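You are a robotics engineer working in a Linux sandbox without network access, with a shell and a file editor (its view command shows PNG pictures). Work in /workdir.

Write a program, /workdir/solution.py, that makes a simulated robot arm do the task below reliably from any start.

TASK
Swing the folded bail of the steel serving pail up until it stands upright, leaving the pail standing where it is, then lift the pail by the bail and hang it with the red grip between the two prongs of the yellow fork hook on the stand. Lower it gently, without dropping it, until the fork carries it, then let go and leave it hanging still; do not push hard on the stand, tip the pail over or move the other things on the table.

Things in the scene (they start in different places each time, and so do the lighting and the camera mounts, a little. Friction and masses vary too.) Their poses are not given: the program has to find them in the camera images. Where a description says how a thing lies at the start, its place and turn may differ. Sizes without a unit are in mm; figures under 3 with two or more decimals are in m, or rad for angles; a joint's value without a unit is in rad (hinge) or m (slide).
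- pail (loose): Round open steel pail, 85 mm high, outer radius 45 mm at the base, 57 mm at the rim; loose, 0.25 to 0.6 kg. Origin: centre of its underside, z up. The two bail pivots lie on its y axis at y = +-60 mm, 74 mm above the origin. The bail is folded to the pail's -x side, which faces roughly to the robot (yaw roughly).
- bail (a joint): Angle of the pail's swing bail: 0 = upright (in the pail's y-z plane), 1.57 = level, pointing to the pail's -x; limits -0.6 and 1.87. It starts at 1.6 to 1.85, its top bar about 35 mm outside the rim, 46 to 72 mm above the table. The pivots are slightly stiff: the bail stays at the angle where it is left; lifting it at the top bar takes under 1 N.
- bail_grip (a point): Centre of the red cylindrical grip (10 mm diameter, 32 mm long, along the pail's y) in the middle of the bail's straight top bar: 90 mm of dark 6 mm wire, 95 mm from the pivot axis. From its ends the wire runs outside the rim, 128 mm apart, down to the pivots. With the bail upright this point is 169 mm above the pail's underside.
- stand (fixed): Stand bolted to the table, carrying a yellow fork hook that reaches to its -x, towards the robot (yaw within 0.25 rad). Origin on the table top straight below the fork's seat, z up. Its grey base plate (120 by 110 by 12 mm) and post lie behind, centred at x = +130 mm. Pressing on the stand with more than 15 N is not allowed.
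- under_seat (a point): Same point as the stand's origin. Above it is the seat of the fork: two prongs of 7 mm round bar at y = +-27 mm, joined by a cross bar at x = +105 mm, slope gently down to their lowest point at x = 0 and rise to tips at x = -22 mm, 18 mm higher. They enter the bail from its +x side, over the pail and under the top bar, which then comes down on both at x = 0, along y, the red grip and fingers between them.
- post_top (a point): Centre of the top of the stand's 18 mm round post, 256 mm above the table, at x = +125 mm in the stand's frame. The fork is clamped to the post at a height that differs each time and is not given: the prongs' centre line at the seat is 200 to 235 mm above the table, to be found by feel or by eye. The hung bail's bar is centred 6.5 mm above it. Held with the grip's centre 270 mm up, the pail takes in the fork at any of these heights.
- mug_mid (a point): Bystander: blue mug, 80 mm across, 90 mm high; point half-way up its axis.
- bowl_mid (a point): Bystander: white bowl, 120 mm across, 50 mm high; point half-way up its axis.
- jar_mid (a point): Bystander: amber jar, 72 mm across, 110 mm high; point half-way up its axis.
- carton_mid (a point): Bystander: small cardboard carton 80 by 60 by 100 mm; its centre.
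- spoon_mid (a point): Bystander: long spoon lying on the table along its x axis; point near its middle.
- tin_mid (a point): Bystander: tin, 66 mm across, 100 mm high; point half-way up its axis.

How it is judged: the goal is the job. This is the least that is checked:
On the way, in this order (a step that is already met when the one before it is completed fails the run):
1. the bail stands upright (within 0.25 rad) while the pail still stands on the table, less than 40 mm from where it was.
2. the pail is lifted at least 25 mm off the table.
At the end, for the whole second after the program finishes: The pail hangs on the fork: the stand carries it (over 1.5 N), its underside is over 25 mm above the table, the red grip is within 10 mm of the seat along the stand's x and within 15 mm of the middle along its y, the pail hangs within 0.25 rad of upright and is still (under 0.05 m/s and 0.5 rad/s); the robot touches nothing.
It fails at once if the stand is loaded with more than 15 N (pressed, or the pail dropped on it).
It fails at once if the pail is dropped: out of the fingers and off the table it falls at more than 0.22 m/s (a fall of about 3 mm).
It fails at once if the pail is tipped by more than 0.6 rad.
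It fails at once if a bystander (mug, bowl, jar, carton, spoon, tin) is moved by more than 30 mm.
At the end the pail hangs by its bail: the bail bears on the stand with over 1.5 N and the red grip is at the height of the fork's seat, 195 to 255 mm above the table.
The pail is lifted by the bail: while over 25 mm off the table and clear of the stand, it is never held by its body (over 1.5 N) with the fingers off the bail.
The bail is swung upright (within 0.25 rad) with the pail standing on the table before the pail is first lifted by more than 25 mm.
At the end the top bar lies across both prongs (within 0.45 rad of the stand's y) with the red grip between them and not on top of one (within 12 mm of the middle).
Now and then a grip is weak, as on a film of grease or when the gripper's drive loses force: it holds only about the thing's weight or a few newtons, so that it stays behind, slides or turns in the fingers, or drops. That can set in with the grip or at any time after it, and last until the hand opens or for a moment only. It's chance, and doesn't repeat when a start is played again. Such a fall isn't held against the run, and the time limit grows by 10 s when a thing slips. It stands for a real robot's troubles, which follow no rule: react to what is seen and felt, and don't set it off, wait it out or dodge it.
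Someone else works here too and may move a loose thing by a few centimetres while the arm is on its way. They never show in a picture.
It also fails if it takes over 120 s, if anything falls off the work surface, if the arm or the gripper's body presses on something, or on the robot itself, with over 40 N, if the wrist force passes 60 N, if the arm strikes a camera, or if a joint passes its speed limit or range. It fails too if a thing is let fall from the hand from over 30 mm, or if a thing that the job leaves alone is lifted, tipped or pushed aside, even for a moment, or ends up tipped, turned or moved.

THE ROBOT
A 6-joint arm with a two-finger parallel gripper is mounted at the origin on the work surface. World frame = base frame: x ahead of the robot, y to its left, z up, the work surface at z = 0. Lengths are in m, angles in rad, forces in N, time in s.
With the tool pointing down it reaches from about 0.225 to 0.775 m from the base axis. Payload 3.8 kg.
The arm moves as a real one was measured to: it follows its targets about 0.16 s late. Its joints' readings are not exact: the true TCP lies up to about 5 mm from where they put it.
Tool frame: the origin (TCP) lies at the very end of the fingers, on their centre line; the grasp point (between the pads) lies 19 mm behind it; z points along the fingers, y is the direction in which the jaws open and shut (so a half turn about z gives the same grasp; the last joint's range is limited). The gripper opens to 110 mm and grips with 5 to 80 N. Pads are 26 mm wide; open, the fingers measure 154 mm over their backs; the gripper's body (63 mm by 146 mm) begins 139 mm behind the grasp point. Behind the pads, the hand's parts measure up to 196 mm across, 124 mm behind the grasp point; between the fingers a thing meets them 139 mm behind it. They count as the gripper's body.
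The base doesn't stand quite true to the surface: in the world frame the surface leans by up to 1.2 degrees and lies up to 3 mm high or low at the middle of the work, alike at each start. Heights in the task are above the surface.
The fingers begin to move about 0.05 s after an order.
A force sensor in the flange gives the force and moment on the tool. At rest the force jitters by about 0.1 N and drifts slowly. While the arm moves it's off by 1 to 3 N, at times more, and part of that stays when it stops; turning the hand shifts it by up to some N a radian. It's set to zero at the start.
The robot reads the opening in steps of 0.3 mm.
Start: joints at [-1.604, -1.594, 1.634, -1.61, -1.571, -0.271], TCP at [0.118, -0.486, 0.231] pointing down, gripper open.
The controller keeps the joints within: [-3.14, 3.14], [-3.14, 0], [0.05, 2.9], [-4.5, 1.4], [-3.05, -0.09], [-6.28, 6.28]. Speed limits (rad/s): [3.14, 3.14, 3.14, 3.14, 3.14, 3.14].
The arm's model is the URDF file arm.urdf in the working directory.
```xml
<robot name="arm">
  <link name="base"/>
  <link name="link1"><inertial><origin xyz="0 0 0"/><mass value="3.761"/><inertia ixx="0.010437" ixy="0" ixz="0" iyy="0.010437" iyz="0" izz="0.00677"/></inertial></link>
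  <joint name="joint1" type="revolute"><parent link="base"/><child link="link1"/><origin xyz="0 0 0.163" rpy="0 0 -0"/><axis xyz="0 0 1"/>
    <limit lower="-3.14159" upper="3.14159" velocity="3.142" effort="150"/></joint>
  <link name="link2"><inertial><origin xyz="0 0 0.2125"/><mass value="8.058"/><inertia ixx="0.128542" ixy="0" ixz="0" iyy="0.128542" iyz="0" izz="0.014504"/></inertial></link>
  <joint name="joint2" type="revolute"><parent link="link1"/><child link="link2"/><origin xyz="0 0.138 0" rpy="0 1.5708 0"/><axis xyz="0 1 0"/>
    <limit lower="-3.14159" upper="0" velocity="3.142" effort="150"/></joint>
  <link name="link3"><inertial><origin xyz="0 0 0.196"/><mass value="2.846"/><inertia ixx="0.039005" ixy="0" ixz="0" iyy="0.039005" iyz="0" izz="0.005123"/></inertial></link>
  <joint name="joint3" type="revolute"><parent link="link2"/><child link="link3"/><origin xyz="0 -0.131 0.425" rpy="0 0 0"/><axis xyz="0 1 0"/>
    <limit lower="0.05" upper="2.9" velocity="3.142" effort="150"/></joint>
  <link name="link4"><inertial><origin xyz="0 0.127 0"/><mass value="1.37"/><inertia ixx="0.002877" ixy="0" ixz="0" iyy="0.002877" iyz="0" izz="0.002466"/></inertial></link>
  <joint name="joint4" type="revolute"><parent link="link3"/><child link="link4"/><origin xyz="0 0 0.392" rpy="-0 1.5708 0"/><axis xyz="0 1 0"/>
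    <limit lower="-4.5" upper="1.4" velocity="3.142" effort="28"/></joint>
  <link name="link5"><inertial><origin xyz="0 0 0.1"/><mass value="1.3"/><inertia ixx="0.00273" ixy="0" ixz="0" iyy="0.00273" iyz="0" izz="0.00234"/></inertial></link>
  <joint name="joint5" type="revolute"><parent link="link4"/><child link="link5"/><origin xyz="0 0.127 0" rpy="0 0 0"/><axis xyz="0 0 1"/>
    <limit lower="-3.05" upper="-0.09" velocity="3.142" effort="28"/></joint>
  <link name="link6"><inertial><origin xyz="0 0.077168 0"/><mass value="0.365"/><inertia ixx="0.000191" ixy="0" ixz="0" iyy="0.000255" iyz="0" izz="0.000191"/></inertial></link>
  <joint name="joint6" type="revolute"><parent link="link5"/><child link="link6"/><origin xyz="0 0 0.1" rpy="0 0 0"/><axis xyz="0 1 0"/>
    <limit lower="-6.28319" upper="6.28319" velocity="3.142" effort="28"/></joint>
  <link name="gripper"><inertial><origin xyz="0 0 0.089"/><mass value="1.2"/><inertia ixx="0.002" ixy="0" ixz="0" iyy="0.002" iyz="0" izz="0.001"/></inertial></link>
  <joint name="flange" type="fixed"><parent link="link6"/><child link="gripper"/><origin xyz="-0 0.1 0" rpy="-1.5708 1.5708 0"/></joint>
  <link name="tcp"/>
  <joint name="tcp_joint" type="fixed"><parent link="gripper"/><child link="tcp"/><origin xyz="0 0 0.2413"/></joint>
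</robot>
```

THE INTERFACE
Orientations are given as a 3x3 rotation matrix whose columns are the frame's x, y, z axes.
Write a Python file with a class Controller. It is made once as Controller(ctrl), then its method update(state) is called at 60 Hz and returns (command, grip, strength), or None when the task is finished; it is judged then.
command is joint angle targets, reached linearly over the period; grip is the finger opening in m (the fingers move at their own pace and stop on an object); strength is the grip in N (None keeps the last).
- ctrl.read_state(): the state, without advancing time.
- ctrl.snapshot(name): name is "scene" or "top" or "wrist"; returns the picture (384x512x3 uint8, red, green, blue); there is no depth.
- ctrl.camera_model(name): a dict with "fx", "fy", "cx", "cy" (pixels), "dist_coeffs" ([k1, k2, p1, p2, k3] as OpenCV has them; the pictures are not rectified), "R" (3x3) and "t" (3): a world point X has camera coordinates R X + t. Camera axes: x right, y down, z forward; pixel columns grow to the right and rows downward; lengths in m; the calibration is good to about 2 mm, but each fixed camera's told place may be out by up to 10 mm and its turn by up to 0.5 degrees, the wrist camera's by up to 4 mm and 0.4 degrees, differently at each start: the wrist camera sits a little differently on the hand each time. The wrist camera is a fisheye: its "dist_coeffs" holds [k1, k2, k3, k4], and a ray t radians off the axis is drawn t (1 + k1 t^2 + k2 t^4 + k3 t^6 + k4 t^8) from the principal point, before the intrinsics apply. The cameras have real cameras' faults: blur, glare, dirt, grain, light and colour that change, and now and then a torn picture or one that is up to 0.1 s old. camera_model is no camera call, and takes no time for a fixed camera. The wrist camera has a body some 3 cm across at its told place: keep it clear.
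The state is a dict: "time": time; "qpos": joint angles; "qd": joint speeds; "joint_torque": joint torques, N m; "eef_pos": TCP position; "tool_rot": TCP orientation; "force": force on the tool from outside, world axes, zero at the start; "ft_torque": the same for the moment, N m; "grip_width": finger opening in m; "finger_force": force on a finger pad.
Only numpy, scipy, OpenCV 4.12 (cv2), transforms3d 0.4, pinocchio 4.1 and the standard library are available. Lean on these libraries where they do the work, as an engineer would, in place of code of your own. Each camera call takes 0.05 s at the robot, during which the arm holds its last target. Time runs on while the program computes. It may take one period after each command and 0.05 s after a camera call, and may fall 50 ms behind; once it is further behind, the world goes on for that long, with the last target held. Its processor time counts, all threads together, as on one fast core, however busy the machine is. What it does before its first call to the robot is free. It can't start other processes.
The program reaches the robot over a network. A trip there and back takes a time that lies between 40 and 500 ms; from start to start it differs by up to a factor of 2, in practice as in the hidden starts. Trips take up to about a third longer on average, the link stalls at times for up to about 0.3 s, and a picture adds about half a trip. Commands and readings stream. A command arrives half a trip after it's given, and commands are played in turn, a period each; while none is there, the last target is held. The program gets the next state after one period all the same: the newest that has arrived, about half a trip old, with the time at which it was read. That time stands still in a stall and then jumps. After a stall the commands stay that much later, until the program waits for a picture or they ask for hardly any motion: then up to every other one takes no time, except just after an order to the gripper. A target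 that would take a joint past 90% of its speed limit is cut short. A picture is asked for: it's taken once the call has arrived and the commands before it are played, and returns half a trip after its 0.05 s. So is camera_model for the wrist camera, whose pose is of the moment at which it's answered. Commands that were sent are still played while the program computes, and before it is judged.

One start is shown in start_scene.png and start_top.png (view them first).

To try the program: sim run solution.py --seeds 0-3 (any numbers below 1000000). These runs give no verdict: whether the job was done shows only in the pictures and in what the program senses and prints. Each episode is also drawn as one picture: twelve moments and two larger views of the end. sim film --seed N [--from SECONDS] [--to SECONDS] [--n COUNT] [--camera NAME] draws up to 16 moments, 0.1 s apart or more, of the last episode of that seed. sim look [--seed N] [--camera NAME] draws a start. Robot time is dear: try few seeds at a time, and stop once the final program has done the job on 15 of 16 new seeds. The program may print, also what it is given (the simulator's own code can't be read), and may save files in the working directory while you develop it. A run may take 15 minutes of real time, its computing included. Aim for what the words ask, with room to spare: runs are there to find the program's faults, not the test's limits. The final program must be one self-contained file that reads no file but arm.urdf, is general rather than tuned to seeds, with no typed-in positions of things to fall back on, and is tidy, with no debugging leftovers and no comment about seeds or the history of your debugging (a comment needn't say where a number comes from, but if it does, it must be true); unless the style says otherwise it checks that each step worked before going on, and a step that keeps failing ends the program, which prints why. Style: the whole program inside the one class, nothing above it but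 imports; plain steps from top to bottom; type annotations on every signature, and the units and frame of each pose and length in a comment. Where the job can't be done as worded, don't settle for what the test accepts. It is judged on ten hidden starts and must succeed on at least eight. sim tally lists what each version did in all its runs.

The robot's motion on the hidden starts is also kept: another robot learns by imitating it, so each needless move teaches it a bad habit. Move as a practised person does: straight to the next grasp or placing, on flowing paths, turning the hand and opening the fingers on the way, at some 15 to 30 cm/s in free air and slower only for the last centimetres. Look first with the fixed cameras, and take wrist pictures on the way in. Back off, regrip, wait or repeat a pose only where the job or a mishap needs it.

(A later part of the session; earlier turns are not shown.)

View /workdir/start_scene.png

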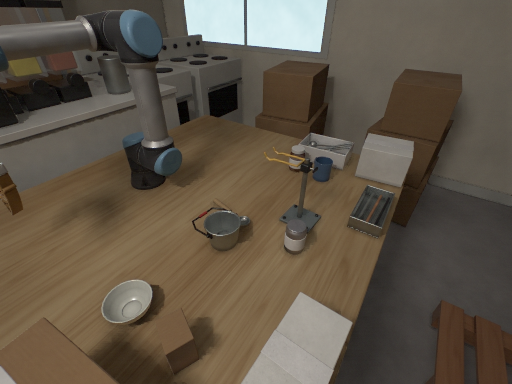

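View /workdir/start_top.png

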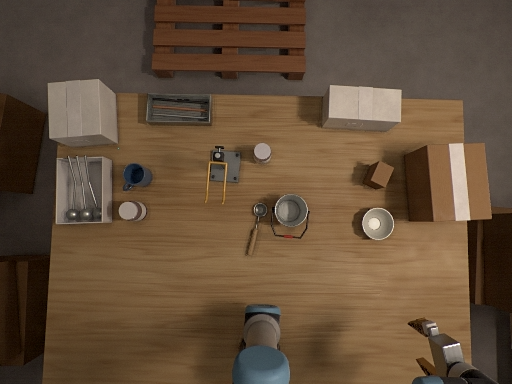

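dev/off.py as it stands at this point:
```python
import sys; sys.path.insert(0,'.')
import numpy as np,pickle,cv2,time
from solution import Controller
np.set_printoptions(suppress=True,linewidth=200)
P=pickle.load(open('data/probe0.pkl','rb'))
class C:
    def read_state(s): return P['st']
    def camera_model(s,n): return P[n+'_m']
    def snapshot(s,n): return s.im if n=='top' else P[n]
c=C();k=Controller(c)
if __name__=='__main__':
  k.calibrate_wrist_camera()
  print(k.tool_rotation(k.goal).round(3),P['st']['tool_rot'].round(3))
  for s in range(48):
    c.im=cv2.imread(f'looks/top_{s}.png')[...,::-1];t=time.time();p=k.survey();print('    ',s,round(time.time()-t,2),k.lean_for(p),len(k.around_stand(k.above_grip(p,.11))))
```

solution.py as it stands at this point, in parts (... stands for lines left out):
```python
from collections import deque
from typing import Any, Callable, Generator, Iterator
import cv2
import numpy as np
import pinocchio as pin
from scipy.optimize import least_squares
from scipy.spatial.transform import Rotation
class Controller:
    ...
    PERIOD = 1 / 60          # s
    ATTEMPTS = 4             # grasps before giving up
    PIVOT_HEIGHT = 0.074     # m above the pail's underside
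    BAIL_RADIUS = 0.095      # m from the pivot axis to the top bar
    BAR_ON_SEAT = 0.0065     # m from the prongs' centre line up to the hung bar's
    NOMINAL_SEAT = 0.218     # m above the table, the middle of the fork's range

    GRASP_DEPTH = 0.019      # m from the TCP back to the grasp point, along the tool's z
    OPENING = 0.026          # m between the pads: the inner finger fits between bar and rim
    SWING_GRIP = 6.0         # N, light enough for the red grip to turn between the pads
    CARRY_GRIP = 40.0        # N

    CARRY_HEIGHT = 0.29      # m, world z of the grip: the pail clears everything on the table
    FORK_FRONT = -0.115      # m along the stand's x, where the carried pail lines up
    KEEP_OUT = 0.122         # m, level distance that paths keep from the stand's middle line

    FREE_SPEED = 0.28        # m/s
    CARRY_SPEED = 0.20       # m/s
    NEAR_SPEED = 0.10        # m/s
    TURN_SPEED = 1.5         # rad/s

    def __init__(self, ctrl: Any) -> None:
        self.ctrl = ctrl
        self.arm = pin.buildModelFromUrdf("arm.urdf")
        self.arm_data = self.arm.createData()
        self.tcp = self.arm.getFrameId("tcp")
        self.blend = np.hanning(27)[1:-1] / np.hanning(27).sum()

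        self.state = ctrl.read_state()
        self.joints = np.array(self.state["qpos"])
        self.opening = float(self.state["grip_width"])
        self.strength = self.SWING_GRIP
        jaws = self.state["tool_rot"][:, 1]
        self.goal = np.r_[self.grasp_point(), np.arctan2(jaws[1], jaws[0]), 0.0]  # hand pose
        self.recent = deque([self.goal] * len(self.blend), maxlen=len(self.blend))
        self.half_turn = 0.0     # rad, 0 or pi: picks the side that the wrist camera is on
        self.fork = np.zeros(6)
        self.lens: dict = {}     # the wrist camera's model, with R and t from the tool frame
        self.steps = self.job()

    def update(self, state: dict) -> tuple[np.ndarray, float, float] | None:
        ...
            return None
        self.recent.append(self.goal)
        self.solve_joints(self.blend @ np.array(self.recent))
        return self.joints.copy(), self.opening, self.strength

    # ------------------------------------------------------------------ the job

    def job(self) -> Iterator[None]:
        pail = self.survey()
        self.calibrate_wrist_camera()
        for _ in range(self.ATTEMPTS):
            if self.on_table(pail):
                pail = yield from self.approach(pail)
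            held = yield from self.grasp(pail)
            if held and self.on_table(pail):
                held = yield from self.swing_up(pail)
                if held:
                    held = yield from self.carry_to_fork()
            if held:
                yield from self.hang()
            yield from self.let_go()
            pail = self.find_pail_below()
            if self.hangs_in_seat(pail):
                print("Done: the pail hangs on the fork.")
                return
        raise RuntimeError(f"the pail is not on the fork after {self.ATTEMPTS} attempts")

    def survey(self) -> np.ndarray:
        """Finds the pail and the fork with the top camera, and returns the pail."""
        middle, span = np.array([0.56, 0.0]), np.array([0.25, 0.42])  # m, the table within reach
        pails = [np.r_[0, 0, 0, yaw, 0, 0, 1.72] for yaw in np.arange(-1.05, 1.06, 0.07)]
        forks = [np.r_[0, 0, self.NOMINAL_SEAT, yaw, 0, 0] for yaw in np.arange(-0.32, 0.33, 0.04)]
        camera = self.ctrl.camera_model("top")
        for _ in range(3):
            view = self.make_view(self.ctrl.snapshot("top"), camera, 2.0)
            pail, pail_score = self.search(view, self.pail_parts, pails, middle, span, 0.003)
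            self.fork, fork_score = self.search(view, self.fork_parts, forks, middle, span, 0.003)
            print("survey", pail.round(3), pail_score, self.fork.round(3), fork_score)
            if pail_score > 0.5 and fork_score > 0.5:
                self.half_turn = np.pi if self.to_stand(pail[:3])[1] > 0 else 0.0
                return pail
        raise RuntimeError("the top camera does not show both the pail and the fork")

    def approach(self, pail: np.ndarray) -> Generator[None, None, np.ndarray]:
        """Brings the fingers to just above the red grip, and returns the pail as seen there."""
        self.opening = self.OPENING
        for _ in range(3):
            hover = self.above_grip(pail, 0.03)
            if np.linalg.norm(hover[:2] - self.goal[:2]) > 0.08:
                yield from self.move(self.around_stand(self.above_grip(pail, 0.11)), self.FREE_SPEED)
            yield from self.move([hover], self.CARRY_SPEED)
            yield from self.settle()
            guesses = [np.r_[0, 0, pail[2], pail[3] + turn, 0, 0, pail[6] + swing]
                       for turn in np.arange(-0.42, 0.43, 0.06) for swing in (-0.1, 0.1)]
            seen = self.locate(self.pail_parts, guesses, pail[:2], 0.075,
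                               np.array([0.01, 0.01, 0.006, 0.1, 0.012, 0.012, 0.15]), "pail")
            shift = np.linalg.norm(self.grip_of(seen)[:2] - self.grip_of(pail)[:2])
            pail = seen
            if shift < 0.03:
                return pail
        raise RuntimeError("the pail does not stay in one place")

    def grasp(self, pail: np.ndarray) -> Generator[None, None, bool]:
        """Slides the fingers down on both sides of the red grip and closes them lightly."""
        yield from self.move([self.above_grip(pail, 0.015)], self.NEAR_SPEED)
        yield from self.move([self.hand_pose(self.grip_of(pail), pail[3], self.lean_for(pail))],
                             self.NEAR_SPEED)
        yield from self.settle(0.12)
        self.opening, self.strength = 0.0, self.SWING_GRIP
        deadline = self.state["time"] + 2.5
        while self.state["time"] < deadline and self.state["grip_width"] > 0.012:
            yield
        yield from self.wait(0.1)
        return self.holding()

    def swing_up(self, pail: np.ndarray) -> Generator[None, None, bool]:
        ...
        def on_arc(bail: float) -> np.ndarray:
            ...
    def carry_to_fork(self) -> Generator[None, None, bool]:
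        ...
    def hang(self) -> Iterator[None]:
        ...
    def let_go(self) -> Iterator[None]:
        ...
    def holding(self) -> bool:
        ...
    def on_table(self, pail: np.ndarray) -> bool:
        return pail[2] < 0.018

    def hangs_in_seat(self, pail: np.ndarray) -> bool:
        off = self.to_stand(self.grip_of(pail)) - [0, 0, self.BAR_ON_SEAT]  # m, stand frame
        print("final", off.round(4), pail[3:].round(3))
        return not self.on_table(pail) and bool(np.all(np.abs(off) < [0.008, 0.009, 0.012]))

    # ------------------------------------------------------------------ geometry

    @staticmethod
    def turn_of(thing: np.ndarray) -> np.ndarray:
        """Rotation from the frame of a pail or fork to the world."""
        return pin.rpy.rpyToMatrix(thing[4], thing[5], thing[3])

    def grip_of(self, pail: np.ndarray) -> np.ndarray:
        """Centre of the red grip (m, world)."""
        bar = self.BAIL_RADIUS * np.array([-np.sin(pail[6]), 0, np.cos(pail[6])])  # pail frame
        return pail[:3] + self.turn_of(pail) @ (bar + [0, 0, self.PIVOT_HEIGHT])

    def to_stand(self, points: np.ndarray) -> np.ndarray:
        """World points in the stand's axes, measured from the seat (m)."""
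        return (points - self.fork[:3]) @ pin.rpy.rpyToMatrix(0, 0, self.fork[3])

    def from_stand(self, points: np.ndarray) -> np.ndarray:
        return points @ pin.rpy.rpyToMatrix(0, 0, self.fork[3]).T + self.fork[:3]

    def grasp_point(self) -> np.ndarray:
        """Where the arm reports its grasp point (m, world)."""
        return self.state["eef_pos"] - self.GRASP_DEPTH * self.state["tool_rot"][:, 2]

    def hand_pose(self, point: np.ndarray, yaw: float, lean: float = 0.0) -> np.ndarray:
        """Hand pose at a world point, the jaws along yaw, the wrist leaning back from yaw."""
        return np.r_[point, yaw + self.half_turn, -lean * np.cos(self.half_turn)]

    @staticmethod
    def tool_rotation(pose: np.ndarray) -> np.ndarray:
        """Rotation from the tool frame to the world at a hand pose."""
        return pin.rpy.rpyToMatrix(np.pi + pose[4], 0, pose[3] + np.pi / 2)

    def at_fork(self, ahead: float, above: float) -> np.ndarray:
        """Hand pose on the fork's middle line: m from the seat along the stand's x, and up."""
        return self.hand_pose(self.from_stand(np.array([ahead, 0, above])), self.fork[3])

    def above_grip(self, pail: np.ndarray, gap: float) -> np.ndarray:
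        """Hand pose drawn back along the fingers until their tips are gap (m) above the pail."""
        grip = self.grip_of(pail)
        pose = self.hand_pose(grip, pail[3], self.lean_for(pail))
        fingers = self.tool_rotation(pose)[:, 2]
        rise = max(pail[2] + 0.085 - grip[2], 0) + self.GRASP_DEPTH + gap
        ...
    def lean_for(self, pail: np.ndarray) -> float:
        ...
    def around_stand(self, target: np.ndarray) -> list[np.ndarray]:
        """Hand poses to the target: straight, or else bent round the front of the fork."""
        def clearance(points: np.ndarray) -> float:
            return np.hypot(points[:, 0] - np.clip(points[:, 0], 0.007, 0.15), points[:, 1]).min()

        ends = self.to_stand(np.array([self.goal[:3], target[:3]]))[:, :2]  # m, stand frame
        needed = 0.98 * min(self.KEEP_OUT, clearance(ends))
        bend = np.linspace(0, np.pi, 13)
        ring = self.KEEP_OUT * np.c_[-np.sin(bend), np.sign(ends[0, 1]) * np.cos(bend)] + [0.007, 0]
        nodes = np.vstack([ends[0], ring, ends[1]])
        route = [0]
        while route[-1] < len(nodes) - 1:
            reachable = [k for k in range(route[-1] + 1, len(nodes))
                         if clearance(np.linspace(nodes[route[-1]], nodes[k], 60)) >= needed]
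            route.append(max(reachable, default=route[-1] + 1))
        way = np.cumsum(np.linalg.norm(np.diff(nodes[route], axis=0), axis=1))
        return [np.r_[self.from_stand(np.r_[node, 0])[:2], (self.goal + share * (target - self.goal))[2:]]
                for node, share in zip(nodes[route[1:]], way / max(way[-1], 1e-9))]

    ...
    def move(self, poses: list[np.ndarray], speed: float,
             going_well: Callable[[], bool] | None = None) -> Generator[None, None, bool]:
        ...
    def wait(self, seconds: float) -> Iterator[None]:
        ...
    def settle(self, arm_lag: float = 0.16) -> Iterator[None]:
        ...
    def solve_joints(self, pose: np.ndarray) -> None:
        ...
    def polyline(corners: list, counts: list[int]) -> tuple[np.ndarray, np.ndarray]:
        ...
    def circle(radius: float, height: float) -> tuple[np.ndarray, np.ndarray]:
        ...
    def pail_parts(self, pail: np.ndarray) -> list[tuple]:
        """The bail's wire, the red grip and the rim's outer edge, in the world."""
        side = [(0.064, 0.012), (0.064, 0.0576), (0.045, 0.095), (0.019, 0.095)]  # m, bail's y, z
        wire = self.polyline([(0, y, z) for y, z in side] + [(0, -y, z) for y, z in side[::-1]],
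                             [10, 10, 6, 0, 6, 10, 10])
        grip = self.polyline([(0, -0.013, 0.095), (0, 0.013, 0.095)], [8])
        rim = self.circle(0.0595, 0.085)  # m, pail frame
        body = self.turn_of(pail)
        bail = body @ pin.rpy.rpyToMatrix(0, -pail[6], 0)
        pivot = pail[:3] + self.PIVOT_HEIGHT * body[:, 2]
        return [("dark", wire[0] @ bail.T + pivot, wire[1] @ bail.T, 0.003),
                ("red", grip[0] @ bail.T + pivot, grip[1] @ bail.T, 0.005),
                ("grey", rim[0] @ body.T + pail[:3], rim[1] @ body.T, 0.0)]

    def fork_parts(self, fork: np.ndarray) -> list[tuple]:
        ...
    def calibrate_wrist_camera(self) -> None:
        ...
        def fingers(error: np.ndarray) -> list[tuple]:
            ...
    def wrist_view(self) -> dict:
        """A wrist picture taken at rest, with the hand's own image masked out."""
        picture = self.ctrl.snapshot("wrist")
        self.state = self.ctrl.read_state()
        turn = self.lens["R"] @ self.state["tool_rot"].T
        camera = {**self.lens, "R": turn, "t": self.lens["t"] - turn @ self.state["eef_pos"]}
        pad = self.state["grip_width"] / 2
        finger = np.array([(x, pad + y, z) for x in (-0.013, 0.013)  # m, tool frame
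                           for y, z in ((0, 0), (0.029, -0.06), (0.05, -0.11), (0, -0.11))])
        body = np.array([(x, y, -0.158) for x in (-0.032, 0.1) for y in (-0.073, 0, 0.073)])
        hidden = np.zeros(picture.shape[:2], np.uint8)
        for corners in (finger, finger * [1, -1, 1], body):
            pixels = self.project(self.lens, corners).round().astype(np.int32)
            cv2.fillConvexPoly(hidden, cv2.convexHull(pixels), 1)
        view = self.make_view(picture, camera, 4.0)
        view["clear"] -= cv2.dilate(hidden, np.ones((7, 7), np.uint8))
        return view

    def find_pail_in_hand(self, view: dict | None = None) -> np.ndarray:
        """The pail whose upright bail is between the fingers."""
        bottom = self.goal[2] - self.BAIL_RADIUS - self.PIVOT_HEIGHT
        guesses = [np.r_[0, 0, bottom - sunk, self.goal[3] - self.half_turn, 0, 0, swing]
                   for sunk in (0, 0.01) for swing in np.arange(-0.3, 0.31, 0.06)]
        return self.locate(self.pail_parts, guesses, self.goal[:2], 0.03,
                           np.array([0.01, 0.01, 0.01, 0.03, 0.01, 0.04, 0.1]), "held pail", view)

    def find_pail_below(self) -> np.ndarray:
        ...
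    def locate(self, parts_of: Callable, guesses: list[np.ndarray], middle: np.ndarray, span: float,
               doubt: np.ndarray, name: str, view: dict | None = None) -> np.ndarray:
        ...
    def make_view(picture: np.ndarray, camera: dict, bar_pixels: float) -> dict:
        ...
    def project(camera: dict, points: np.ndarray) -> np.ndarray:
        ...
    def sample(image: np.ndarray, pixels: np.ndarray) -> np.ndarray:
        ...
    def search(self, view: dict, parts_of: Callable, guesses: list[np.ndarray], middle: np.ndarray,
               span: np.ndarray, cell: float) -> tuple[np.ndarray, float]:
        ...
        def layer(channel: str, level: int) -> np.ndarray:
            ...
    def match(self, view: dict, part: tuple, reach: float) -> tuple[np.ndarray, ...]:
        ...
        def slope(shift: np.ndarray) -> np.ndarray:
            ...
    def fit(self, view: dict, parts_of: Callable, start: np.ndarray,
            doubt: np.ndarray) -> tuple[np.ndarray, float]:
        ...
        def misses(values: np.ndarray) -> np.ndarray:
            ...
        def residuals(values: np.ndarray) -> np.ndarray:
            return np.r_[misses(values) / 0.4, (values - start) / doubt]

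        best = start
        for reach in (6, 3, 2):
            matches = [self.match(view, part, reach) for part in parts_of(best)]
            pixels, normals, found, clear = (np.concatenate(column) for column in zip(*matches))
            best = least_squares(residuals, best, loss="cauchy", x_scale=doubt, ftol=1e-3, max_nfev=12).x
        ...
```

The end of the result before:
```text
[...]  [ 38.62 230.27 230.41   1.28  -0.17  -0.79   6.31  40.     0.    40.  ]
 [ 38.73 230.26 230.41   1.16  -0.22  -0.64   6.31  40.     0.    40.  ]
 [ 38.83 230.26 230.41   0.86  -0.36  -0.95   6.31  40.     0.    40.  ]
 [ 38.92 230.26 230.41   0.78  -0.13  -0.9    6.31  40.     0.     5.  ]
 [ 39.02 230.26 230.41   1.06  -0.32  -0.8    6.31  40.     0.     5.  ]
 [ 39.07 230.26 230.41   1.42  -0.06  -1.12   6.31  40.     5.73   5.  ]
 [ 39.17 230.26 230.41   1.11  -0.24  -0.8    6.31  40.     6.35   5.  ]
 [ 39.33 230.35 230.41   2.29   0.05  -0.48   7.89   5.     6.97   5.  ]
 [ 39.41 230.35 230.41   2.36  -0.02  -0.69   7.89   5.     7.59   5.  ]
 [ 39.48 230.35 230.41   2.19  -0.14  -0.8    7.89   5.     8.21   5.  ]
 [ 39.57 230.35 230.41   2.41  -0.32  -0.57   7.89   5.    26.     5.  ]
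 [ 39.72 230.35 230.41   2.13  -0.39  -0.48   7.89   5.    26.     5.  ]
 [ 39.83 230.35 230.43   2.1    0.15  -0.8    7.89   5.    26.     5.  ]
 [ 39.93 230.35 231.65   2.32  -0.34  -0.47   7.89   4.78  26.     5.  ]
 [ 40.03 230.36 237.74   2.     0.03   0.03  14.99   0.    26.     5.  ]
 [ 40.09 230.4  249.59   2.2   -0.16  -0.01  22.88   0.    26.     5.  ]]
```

```bash
cd /workdir; python3 - <<'E'
s=open('solution.py').read()
a=s.index('    def job(');b=s.index('    def survey(')
s=s[:a]+'''    def job(self) -> Iterator[None]:
        pail = self.survey()
        self.calibrate_wrist_camera()
        for _ in range(self.ATTEMPTS):
            if self.on_table(pail):
                pail = yield from self.approach(pail)
                held = ((yield from self.grasp(pail, self.SWING_GRIP))
                        and (yield from self.swing_up(pail))
                        and (yield from self.carry_to_fork())
                        and (yield from self.thread_onto_fork()))
            else:
                held = (yield from self.grasp(pail, self.CARRY_GRIP)) and (yield from self.lift_off_fork())
            if held and (yield from self.lower_into_seat()):
                yield from self.ease_grip()
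            yield from self.back_off()
            pail = self.find_loose_pail()
            if self.hangs_in_seat(pail):
                print("Done: the pail hangs on the fork.")
                return
            print("The pail is not in the fork's seat: taking it again.")
        raise RuntimeError(f"the pail is not on the fork after {self.ATTEMPTS} attempts")

'''+s[b:]
a=s.index('    def grasp(');b=s.index('    # ------------------------------------------------------------------ geometry')
s=s[:a]+'''    def grasp(self, pail: np.ndarray, strength: float) -> Generator[None, None, bool]:
        """Slides the fingers down on both sides of the red grip and closes them (N)."""
        on_grip = self.hand_pose(self.grip_of(pail), pail[3], self.lean_for(pail))
        yield from self.move([self.above_grip(pail, 0.015), on_grip], self.NEAR_SPEED)
        yield from self.settle()
        self.opening, self.strength = 0.0, strength
        self.last_hold, self.grip_offset = self.goal, np.zeros(5)
        deadline = self.state["time"] + 2.5
        while self.state["time"] < deadline and self.state["grip_width"] > 0.011:
            yield
        yield from self.wait(0.05)
        return self.holding()

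    def swing_up(self, pail: np.ndarray) -> Generator[None, None, bool]:
        """Leads the grip along its arc about the pivots, and checks that the bail stands.

        A pinch that is kept all the way jams the bail against the pail and tips it. So once the
        outer finger can push, the fingers only cage the grip, and they draw back as it rolls.
        """
        lean = self.lean_for(pail)

        def on_arc(bail: float) -> np.ndarray:
            pose = self.hand_pose(self.grip_of(np.r_[pail[:6], bail]), pail[3], lean * min(bail / 0.9, 1))
            drawn_back = np.interp(bail, [0, 0.45, 1.85], [0, 0.007, 0]) * min((pail[6] - bail) / 0.3, 1)
            return pose - np.r_[drawn_back * self.tool_rotation(pose)[:, 2], 0, 0]

        angles = np.linspace(pail[6], 0, 30)
        yield from self.move([on_arc(bail) for bail in angles[angles > 0.8]], self.NEAR_SPEED)
        self.opening = self.CAGE
        yield from self.move([on_arc(bail) for bail in angles[angles <= 0.8]], self.NEAR_SPEED)
        yield from self.settle()
        self.opening, self.strength = 0.0, self.CARRY_GRIP
        yield from self.wait(0.15)
        view = self.wrist_view()
        seen = self.find_held_pail(view) if self.holding() else None
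        if seen is not None: print("swung", (seen - pail).round(4), seen[4:].round(3), (self.grip_of(seen) - self.grasp_point()).round(4))
        return seen is not None and abs(seen[6]) < 0.12 and abs(seen[5]) < 0.12

    def carry_to_fork(self) -> Generator[None, None, bool]:
        """Lifts the pail straight up and carries it round to the front of the fork."""
        front = self.at_fork(self.FORK_FRONT, self.entry_height())
        if not ((yield from self.move([self.goal + [0, 0, 0.01, 0, 0]], 0.06, self.holding))
                and (yield from self.move([np.r_[self.goal[:2], front[2], self.goal[3:]]],
                                          self.CARRY_SPEED, self.holding))
                and (yield from self.move(self.around_stand(front), self.CARRY_SPEED, self.holding))):
            return False
        yield from self.settle()
        return self.holding()

    def thread_onto_fork(self) -> Generator[None, None, bool]:
        """Measures the fork and the held pail, then slides the bail over the prongs' tips."""
        guesses = [np.r_[0, 0, self.NOMINAL_SEAT + rise, self.fork[3] + turn, 0, 0]
                   for rise in (-0.02, -0.01, 0, 0.01, 0.02) for turn in np.arange(-0.09, 0.1, 0.03)]
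        view = self.wrist_view()
        pail = self.find_held_pail(view) if self.holding() else None
        if pail is None:
            return False
        self.hanging_force = self.state["force"][2]
        self.grip_offset = np.r_[self.grip_of(pail) - self.grasp_point(), 0, 0]
        print("slip", self.grip_offset.round(4), pail[3:].round(3), self.hanging_force)
        self.fork = self.require("fork", self.locate(
            view, self.fork_parts, guesses, self.fork[:2], 0.04, [0.01, 0.01, 0.015, 0.05, 0.012, 0.012]))
        way = [self.at_fork(ahead, self.entry_height()) - self.grip_offset for ahead in (-0.095, 0)]
        return (yield from self.move(way, 0.15, self.holding))

    def lift_off_fork(self) -> Generator[None, None, bool]:
        """Raises a pail that hangs beside the seat, and brings it over the seat."""
        over_seat = self.at_fork(0, 0.035)
        if not (yield from self.move([np.r_[self.goal[:2], over_seat[2], self.goal[3:]], over_seat],
                                     0.05, self.holding)):
            return False
        yield from self.settle(0.7)
        self.hanging_force = self.state["force"][2]
        return self.holding()

    def lower_into_seat(self) -> Generator[None, None, bool]:
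        """Lowers the bar into the seat, the last millimetres by feel, until the fork carries it.

        The target never runs more than TOUCH_LEAD ahead of the reported height, which bounds
        the load on the stand however late the readings come.
        """
        seated = self.at_fork(0, self.BAR_ON_SEAT) - self.grip_offset
        if not (yield from self.move([seated + [0, 0, self.FEEL_FROM, 0, 0]], self.NEAR_SPEED, self.holding)):
            return False
        yield from self.settle(0.0)
        forces = []  # N, upward on the hand, since the arm slowed down
        deadline = self.state["time"] + 15
        while self.holding():
            height = self.grasp_point()[2]
            if height < seated[2] - 0.01 or self.state["time"] > deadline:
                raise RuntimeError("the fork's seat is not felt where it was seen")
            if height < seated[2] + self.FEEL_FROM + 0.001 or self.state["time"] > deadline - 13:
                forces.append(self.state["force"][2])
            if len(forces) > 10 and np.mean(forces[-4:]) > min(np.median(forces), self.hanging_force + 3) + 2:
                print("contact", round(height - seated[2], 4), round(np.median(forces) - self.hanging_force, 2))
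                self.hold_height(height)
                return True
            self.hold_height(np.clip(height - self.TOUCH_LEAD,
                                     self.goal[2] - self.TOUCH_SPEED * self.PERIOD, self.goal[2]))
            yield
        return False

    def ease_grip(self) -> Iterator[None]:
        """Takes the pressure off gradually, so that the pail settles without swinging."""
        yield from self.wait(0.25)
        self.strength = self.SWING_GRIP
        for self.opening in np.linspace(0.007, 0.0105, 36):
            yield

    def back_off(self) -> Iterator[None]:
        """Opens the fingers and raises them clear of an upright bail, to where they can look."""
        self.opening = self.OPENING
        yield from self.wait(0.1)
        near_fork = self.stand_distance(self.to_stand(self.goal[None, :3])) < 0.08
        height = self.fork[2] + 0.06 if near_fork else 0.22  # m, world z of the grasp point
        yield from self.move([np.r_[self.goal[:2], max(self.goal[2], height), self.goal[3], 0]], 0.15)
        yield from self.settle()

    # ------------------------------------------------------------------ checks

    def holding(self) -> bool:
        """Whether the closed fingers are stopped by the grip; notes where they last were."""
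        held = 0.004 < self.state["grip_width"] < 0.013
        if held:
            self.last_hold = np.r_[self.grasp_point(), self.goal[3:]]
        return held

    @staticmethod
    def on_table(pail: np.ndarray) -> bool:
        return pail[2] < 0.018

    def hangs_in_seat(self, pail: np.ndarray) -> bool:
        off = self.to_stand(self.grip_of(pail)) - [0, 0, self.BAR_ON_SEAT]  # m, stand's axes
        print("final", off.round(4), pail[3:].round(3))
        return not self.on_table(pail) and bool(np.all(np.abs(off) < [0.008, 0.009, 0.012]))

    @staticmethod
    def require(name: str, thing: np.ndarray | None) -> np.ndarray:
        if thing is None:
            raise RuntimeError(f"the wrist camera does not show the {name}")
        return thing

'''+s[b:]
s=s.replace('''            seen = self.locate(self.pail_parts, guesses, pail[:2], 0.075,
                               np.array([0.01, 0.01, 0.006, 0.1, 0.012, 0.012, 0.15]), "pail")
''','''            seen = self.require("pail", self.locate(self.wrist_view(), self.pail_parts, guesses, pail[:2], 0.075,
                                                    [0.01, 0.01, 0.006, 0.1, 0.012, 0.012, 0.15]))
''')
a=s.index('    def find_pail_in_hand(');b=s.index('    @staticmethod\n    def make_view')
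s=s[:a]+'''    def find_held_pail(self, view: dict) -> np.ndarray | None:
        """The pail that stands or hangs below the grip between the fingers, if there is one."""
        guesses = []
        for sunk in (0, 0.01):
            for bail in np.arange(-0.18, 0.19, 0.06):
                pail = np.r_[0, 0, 0, self.goal[3] - self.half_turn, 0, 0, bail]
                guesses.append(np.r_[[0, 0, self.goal[2] - sunk] - self.grip_of(pail), pail[3:]])
        return self.locate(view, self.pail_parts, guesses, self.goal[:2], 0.004,
                           [0.01, 0.01, 0.01, 0.01, 0.012, 0.03, 0.1])

    def find_loose_pail(self) -> np.ndarray:
        """The pail near where it left the fingers: on the fork, or on the table with any bail angle."""
        view = self.wrist_view()
        yaws = self.last_hold[3] - self.half_turn + np.arange(-0.48, 0.49, 0.08)
        doubt = [0.01, 0.01, 0.01, 0.1, 0.012, 0.02, 0.15]
        hung = self.fork[2] + self.BAR_ON_SEAT - self.BAIL_RADIUS - self.PIVOT_HEIGHT  # m, underside
        guesses = [np.r_[0, 0, hung, yaw, 0, 0, 0] for yaw in yaws]
        guesses += [np.r_[0, 0, 0, yaw, 0, 0, bail] for yaw in yaws for bail in np.arange(-0.6, 1.9, 0.1)]
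        return self.require("pail", self.locate(view, self.pail_parts, guesses, self.last_hold[:2], 0.11, doubt))

    def locate(self, view: dict, parts_of: Callable, guesses: list[np.ndarray], middle: np.ndarray,
               span: float, doubt: list[float]) -> np.ndarray | None:
        """Finds a thing within span (m) of middle in a wrist view, retaking a bad picture twice."""
        for retake in range(3):
            view = self.wrist_view() if retake else view
            rough, score = self.search(view, parts_of, guesses, middle, np.full(2, span), 0.002)
            thing, matched = self.fit(view, parts_of, rough, np.array(doubt))
            print("  see", round(self.state["time"], 2), rough.round(3), round(score, 2), thing.round(4), round(matched, 2))
            if matched > 0.55:
                return thing
        return None

'''+s[b:]
s=s.replace('''            return np.r_[misses(values) / 0.4, (values - start) / doubt]''','''            """Misses of over 0.4 pixels count less and less; the pull towards start stays."""
            miss = misses(values) / 0.4
            return np.r_[np.sign(miss) * np.sqrt(np.log1p(miss**2)), (values - start) / doubt]''')
s=s.replace('least_squares(residuals, best, loss="cauchy", x_scale','least_squares(residuals, best, x_scale')
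s=s.replace('''                           for y, z in ((0, 0), (0.029, -0.06), (0.05, -0.11), (0, -0.11))])''','''                           for y, z in ((0.001, 0.004), (0.008, 0.004), (0.037, -0.06), (0.055, -0.11), (0.001, -0.11))])''')
s=s.replace('for x in (-0.032, 0.1) for','for x in (-0.034, 0.1) for').replace('-= cv2.dilate(hidden, np.ones((7, 7), np.uint8))','-= hidden')
s=s.replace('''        rim = self.circle(0.0595, 0.085)  # m, pail frame
''','''        ends = self.polyline([(-0.003, 0.016, 0.0035), (0.003, 0.016, 0.0035),  # m, from the grip's centre
                              (0.003, -0.016, 0.0035), (-0.003, -0.016, 0.0035)], [4, 0, 4])
        rim = self.circle(0.0595, 0.085)  # m, pail frame
''').replace('''                ("grey", rim''','''                ("red", ends[0] @ body.T + self.grip_of(pail), ends[1] @ body.T, 0.0),
                ("grey", rim''')
s=s.replace('''        def clearance(points: np.ndarray) -> float:
            return np.hypot(points[:, 0] - np.clip(points[:, 0], 0.007, 0.15), points[:, 1]).min()

''','').replace('clearance(','self.stand_distance(')
s=s.replace('''    def grasp_point(''','''    @staticmethod
    def stand_distance(points: np.ndarray) -> float:
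        """Least level distance (m) of points, in the stand's axes, from the stand's middle line."""
        return np.hypot(points[:, 0] - np.clip(points[:, 0], 0.007, 0.15), points[:, 1]).min()

    def entry_height(self) -> float:
        """Height of the grip over the seat (m): as high as the rim allows under the prongs."""
        return min(0.072, self.CARRY_HEIGHT - self.fork[2])

    def grasp_point(''')
s=s.replace('''    def wait(''','''    def hold_height(self, height: float) -> None:
        """Sets the world z (m) of a hand that is all but still, without averaging."""
        self.goal = np.r_[self.goal[:2], height, self.goal[3:]]
        self.recent.extend([self.goal] * len(self.blend))

    def wait(''')
s=s.replace('''    TURN_SPEED = 1.5         # rad/s
''','''    TURN_SPEED = 1.5         # rad/s

    FEEL_FROM = 0.004        # m above the seat as seen, where the lowering goes on by feel
    TOUCH_SPEED = 0.0022     # m/s
    TOUCH_LEAD = 0.0006      # m; the arm gives about 1 mm for 7 N
''').replace('''    SWING_GRIP = 6.0 ''','''    CAGE = 0.0115            # m between the pads: the grip has just a little play
    SWING_GRIP = 5.0 ''')
s=s.replace('''        self.lens: dict''','''        self.last_hold = self.goal       # hand pose at which the grip was last felt
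        self.grip_offset = np.zeros(5)   # of the held grip from the grasp point, as a hand pose step
        self.hanging_force = 0.0         # N, the upward force read while the pail hangs from the hand
        self.lens: dict''')
open('solution.py','w').write(s)
E
cat > dev/replay.py <<'E'
import sys; sys.path.insert(0,'dev')
from off import *
def load(r):
    R=pickle.load(open(f'runs/r{r}.pkl','rb'));return R,[p for p in R['pics'] if p[0]=='pic' and p[1]=='wrist']
class RC:
    def snapshot(s,n): return s.p[2]
    def read_state(s): return s.p[3]
def setup(r,j):
    R,P=load(r);rc=RC();rc.p=P[j];k.ctrl=rc;k.lens=R['lens'];k.fork=R['fork'];k.state=P[j][3];y=k.state['tool_rot'][:,1];yaw=np.arctan2(y[1],y[0]);yaw=(yaw+np.pi/2)%(2*np.pi)-np.pi/2
    k.half_turn=np.pi*(yaw>np.pi/2);k.goal=np.r_[k.grasp_point(),yaw,0];k.last_hold=k.goal;return k.wrist_view()
if __name__=='__main__':
  for r,j in[(1,2),(1,5),(1,8),(2,2),(2,3),(2,4),(2,5),(3,2),(3,3),(0,2)]:
    v=setup(r,j);p=k.find_held_pail(v)
    if p is not None: print(r,j,(k.state['tool_rot'].T@(k.grip_of(p)-k.grasp_point())*1e3).round(1))
  for r,j in[(1,3),(3,4)]:
    setup(r,j);t=time.time();k.hangs_in_seat(k.find_loose_pail());print(time.time()-t)
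E
python3 dev/replay.py
cat > dev/tin.py <<'E'
import sys; sys.path.insert(0,'dev')
from off import *
import io,contextlib
def can(x):
    P,T=k.circle(.033,.1);return [('grey',P+[x[0],x[1],0],T,0.)]
for s in range(48):
    c.im=cv2.imread(f'looks/top_{s}.png')[...,::-1]
    with contextlib.redirect_stdout(io.StringIO()) as o: p=k.survey()
    v=k.make_view(c.im,P['top_m'],2.);a,sa=k.search(v,can,[np.zeros(2)],k.fork[:2],np.full(2,.07),.003);_,ma=k.fit(v,can,a,np.full(2,.005))
    b,sb=k.search(v,can,[np.zeros(2)],np.array([.65,0]),np.array([.2,.09]),.003);_,mb=k.fit(v,can,b,np.full(2,.005))
    print(s,o.getvalue().split(']')[1][:5],k.to_stand(np.r_[a,0])[:2].round(3),round(sa,2),round(ma,2),'tin',k.to_stand(np.r_[b,0])[:2].round(3),round(sb,2),round(mb,2))
E
python3 dev/tin.py
```

```text
  see 9.28 [ 0.581 -0.184  0.001 -0.235  0.     0.     0.   ] 0.77 [ 0.58   -0.1827  0.0022 -0.2396  0.002   0.0051 -0.0029] 0.93
1 2 [ 0.4  0.4 -1.4]
  see 15.58 [ 0.581 -0.183 -0.    -0.238  0.     0.     0.   ] 0.76 [ 0.5796 -0.1822  0.0005 -0.2433  0.003   0.0079 -0.005 ] 0.91
1 5 [-0.1  0.4 -0.8]
  see 21.88 [ 0.583 -0.18  -0.003 -0.242  0.     0.    -0.06 ] 0.77 [ 0.5797 -0.1818  0.0033 -0.2466  0.0002  0.0017 -0.0139] 0.88
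1 8 [ 0.2  0.5 -6.1]
  see 10.95 [ 0.62   0.237 -0.012 -0.373  0.     0.     0.   ] 0.82 [ 0.6177  0.2393  0.0011 -0.3736 -0.0085  0.0038 -0.0131] 0.8
2 2 [-1.2 -0.  -2.8]
  see 28.07 [ 0.439 -0.055  0.121 -0.16   0.     0.     0.   ] 0.72 [ 0.4347 -0.0572  0.1245 -0.1674 -0.0139  0.0315  0.0102] 0.93
2 3 [-0.9  0.1 -3.7]
  see 28.68 [ 0.439 -0.055  0.121 -0.16   0.     0.     0.   ] 0.73 [ 0.4347 -0.0573  0.1247 -0.1671 -0.0147  0.0297  0.0084] 0.93
2 4 [-1.   0.2 -4. ]
  see 29.26 [ 0.439 -0.055  0.121 -0.16   0.     0.     0.   ] 0.73 [ 0.4347 -0.0572  0.1248 -0.167  -0.014   0.0302  0.009 ] 0.92
2 5 [-1.   0.2 -4.1]
  see 9.79 [ 0.583 -0.182  0.001 -0.235  0.     0.    -0.06 ] 0.75 [ 0.5781 -0.1818  0.001  -0.2306  0.0053  0.0093 -0.0147] 0.85
3 2 [ 0.3 -0.1  0.1]
  see 27.18 [ 0.465  0.183  0.121 -0.24   0.     0.    -0.06 ] 0.67 [ 0.4618  0.1853  0.1204 -0.2402  0.0012  0.0197 -0.0057] 0.77
3 3 [1.1 0.2 0.2]
  see 10.44 [ 0.619  0.237 -0.012 -0.373  0.     0.     0.   ] 0.55 [ 0.6178  0.2395 -0.0085 -0.3739  0.0093  0.0012 -0.0142] 0.39
  see 10.44 [ 0.619  0.237 -0.012 -0.373  0.     0.     0.   ] 0.55 [ 0.6178  0.2395 -0.0085 -0.3739  0.0093  0.0012 -0.0142] 0.39
  see 10.44 [ 0.619  0.237 -0.012 -0.373  0.     0.     0.   ] 0.55 [ 0.6178  0.2395 -0.0085 -0.3739  0.0093  0.0012 -0.0142] 0.39
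  see 11.5 [ 0.581 -0.182  0.    -0.235  0.     0.    -0.   ] 0.9 [ 0.5816 -0.1835 -0.0015 -0.2338 -0.0027 -0.0065  0.0004] 0.92
final [ 0.084  -0.3283 -0.057 ] [-0.234 -0.003 -0.006  0.   ]
0.5857789516448975
  see 41.27 [ 0.575  0.158  0.063 -0.221  0.     0.     0.   ] 0.84 [ 0.5739  0.1596  0.0563 -0.2238  0.0003 -0.0002 -0.0109] 0.83
final [-0.     -0.0022 -0.007 ] [-0.224  0.    -0.    -0.011]
0.565453290939331
0  0.73 [0.009 0.058] 0.19 0.4 tin [0.223 0.103] 0.52 0.67
1  0.80 [ 0.054 -0.035] 0.26 0.42 tin [ 0.161 -0.306] 0.56 0.58
2  0.68 [0.055 0.043] 0.18 0.48 tin [0.071 0.301] 0.48 0.54
3  0.75 [ 0.015 -0.05 ] 0.23 0.29 tin [ 0.222 -0.151] 0.5 0.52
4  0.77 [0.001 0.06 ] 0.22 0.33 tin [0.176 0.129] 0.55 0.62
5  0.81 [ 0.014 -0.047] 0.24 0.25 tin [ 0.177 -0.145] 0.58 0.71
6  0.74 [-0.005 -0.02 ] 0.17 0.46 tin [0.113 0.129] 0.4 0.6
7  0.81 [ 0.006 -0.054] 0.2 0.38 tin [ 0.085 -0.129] 0.68 0.67
8  0.76 [0.008 0.054] 0.18 0.27 tin [0.003 0.091] 0.66 0.65
9  0.68 [0.079 0.029] 0.21 0.46 tin [ 0.018 -0.261] 0.47 0.67
10  0.76 [0.021 0.033] 0.16 0.27 tin [0.226 0.233] 0.55 0.54
11  0.79 [0.063 0.033] 0.21 0.42 tin [0.155 0.286] 0.43 0.46
12  0.81 [-0.044  0.06 ] 0.42 0.6 tin [ 0.225 -0.254] 0.57 0.6
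13  0.75 [ 0.022 -0.042] 0.16 0.25 tin [ 0.175 -0.189] 0.55 0.69
14  0.81 [ 0.044 -0.041] 0.21 0.27 tin [ 0.18  -0.294] 0.66 0.85
15  0.86 [0.004 0.057] 0.27 0.46 tin [0.08  0.028] 0.31 0.31
16  0.72 [ 0.061 -0.041] 0.22 0.46 tin [ 0.153 -0.34 ] 0.43 0.54
17  0.81 [0.019 0.046] 0.2 0.19 tin [0.125 0.154] 0.76 0.75
18  0.84 [ 0.06  -0.039] 0.21 0.33 tin [ 0.053 -0.221] 0.65 0.6
19  0.86 [ 0.066 -0.043] 0.17 0.21 tin [ 0.233 -0.226] 0.59 0.71
20  0.83 [-0.008 -0.067] 0.27 0.42 tin [ 0.155 -0.154] 0.51 0.6
21  0.81 [0.016 0.039] 0.2 0.31 tin [0.164 0.287] 0.68 0.65
22  0.81 [-0.004 -0.   ] 0.46 0.58 tin [-0.004  0.001] 0.46 0.62
23  0.84 [ 0.009 -0.018] 0.26 0.46 tin [0.175 0.13 ] 0.75 0.65
24  0.79 [-0.012 -0.056] 0.21 0.27 tin [0.256 0.087] 0.58 0.54
25  0.78 [0.012 0.034] 0.19 0.29 tin [0.234 0.244] 0.5 0.54
26  0.86 [-0.013  0.03 ] 0.28 0.29 tin [0.125 0.148] 0.65 0.56
27  0.83 [0.02  0.018] 0.24 0.5 tin [0.09  0.018] 0.47 0.5
28  0.78 [0.054 0.046] 0.24 0.35 tin [0.247 0.121] 0.65 0.69
29  0.81 [0.018 0.054] 0.19 0.48 tin [0.208 0.116] 0.59 0.67
30  0.77 [-0.001  0.06 ] 0.23 0.23 tin [0.255 0.067] 0.6 0.67
31  0.76 [-0.001 -0.059] 0.21 0.52 tin [-0.086  0.025] 0.56 0.92
32  0.78 [-0.004 -0.052] 0.2 0.19 tin [ 0.086 -0.183] 0.56 0.69
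33  0.76 [ 0.059 -0.037] 0.23 0.42 tin [ 0.098 -0.3  ] 0.68 0.81
34  0.75 [0.011 0.046] 0.25 0.4 tin [0.135 0.126] 0.56 0.5
35  0.77 [-0.006 -0.006] 0.27 0.38 tin [-0.002 -0.092] 0.73 0.73
36  0.83 [0.01  0.052] 0.19 0.29 tin [0.165 0.144] 0.71 0.88
37  0.74 [ 0.078 -0.04 ] 0.39 0.44 tin [ 0.133 -0.221] 0.58 0.65
38  0.84 [0.01  0.051] 0.25 0.31 tin [-0.005  0.084] 0.63 0.58
39  0.83 [ 0.06  -0.054] 0.14 0.19 tin [ 0.144 -0.125] 0.73 0.75
40  0.78 [ 0.    -0.052] 0.17 0.31 tin [ 0.133 -0.131] 0.58 0.65
41  0.80 [0.07  0.038] 0.31 0.52 tin [0.138 0.166] 0.71 1.0
42  0.84 [-0.003  0.056] 0.19 0.31 tin [0.271 0.02 ] 0.72 0.69
43  0.76 [0.01  0.046] 0.21 0.31 tin [0.169 0.152] 0.56 0.62
44  0.84 [0.007 0.051] 0.23 0.38 tin [0.124 0.2  ] 0.58 0.54
45  0.79 [-0.014 -0.024] 0.21 0.27 tin [0.26  0.059] 0.53 0.6
46  0.79 [0.052 0.035] 0.22 0.33 tin [0.204 0.299] 0.52 0.58
47  0.79 [ 0.013 -0.007] 0.21 0.35 tin [0.194 0.141] 0.68 0.67
```

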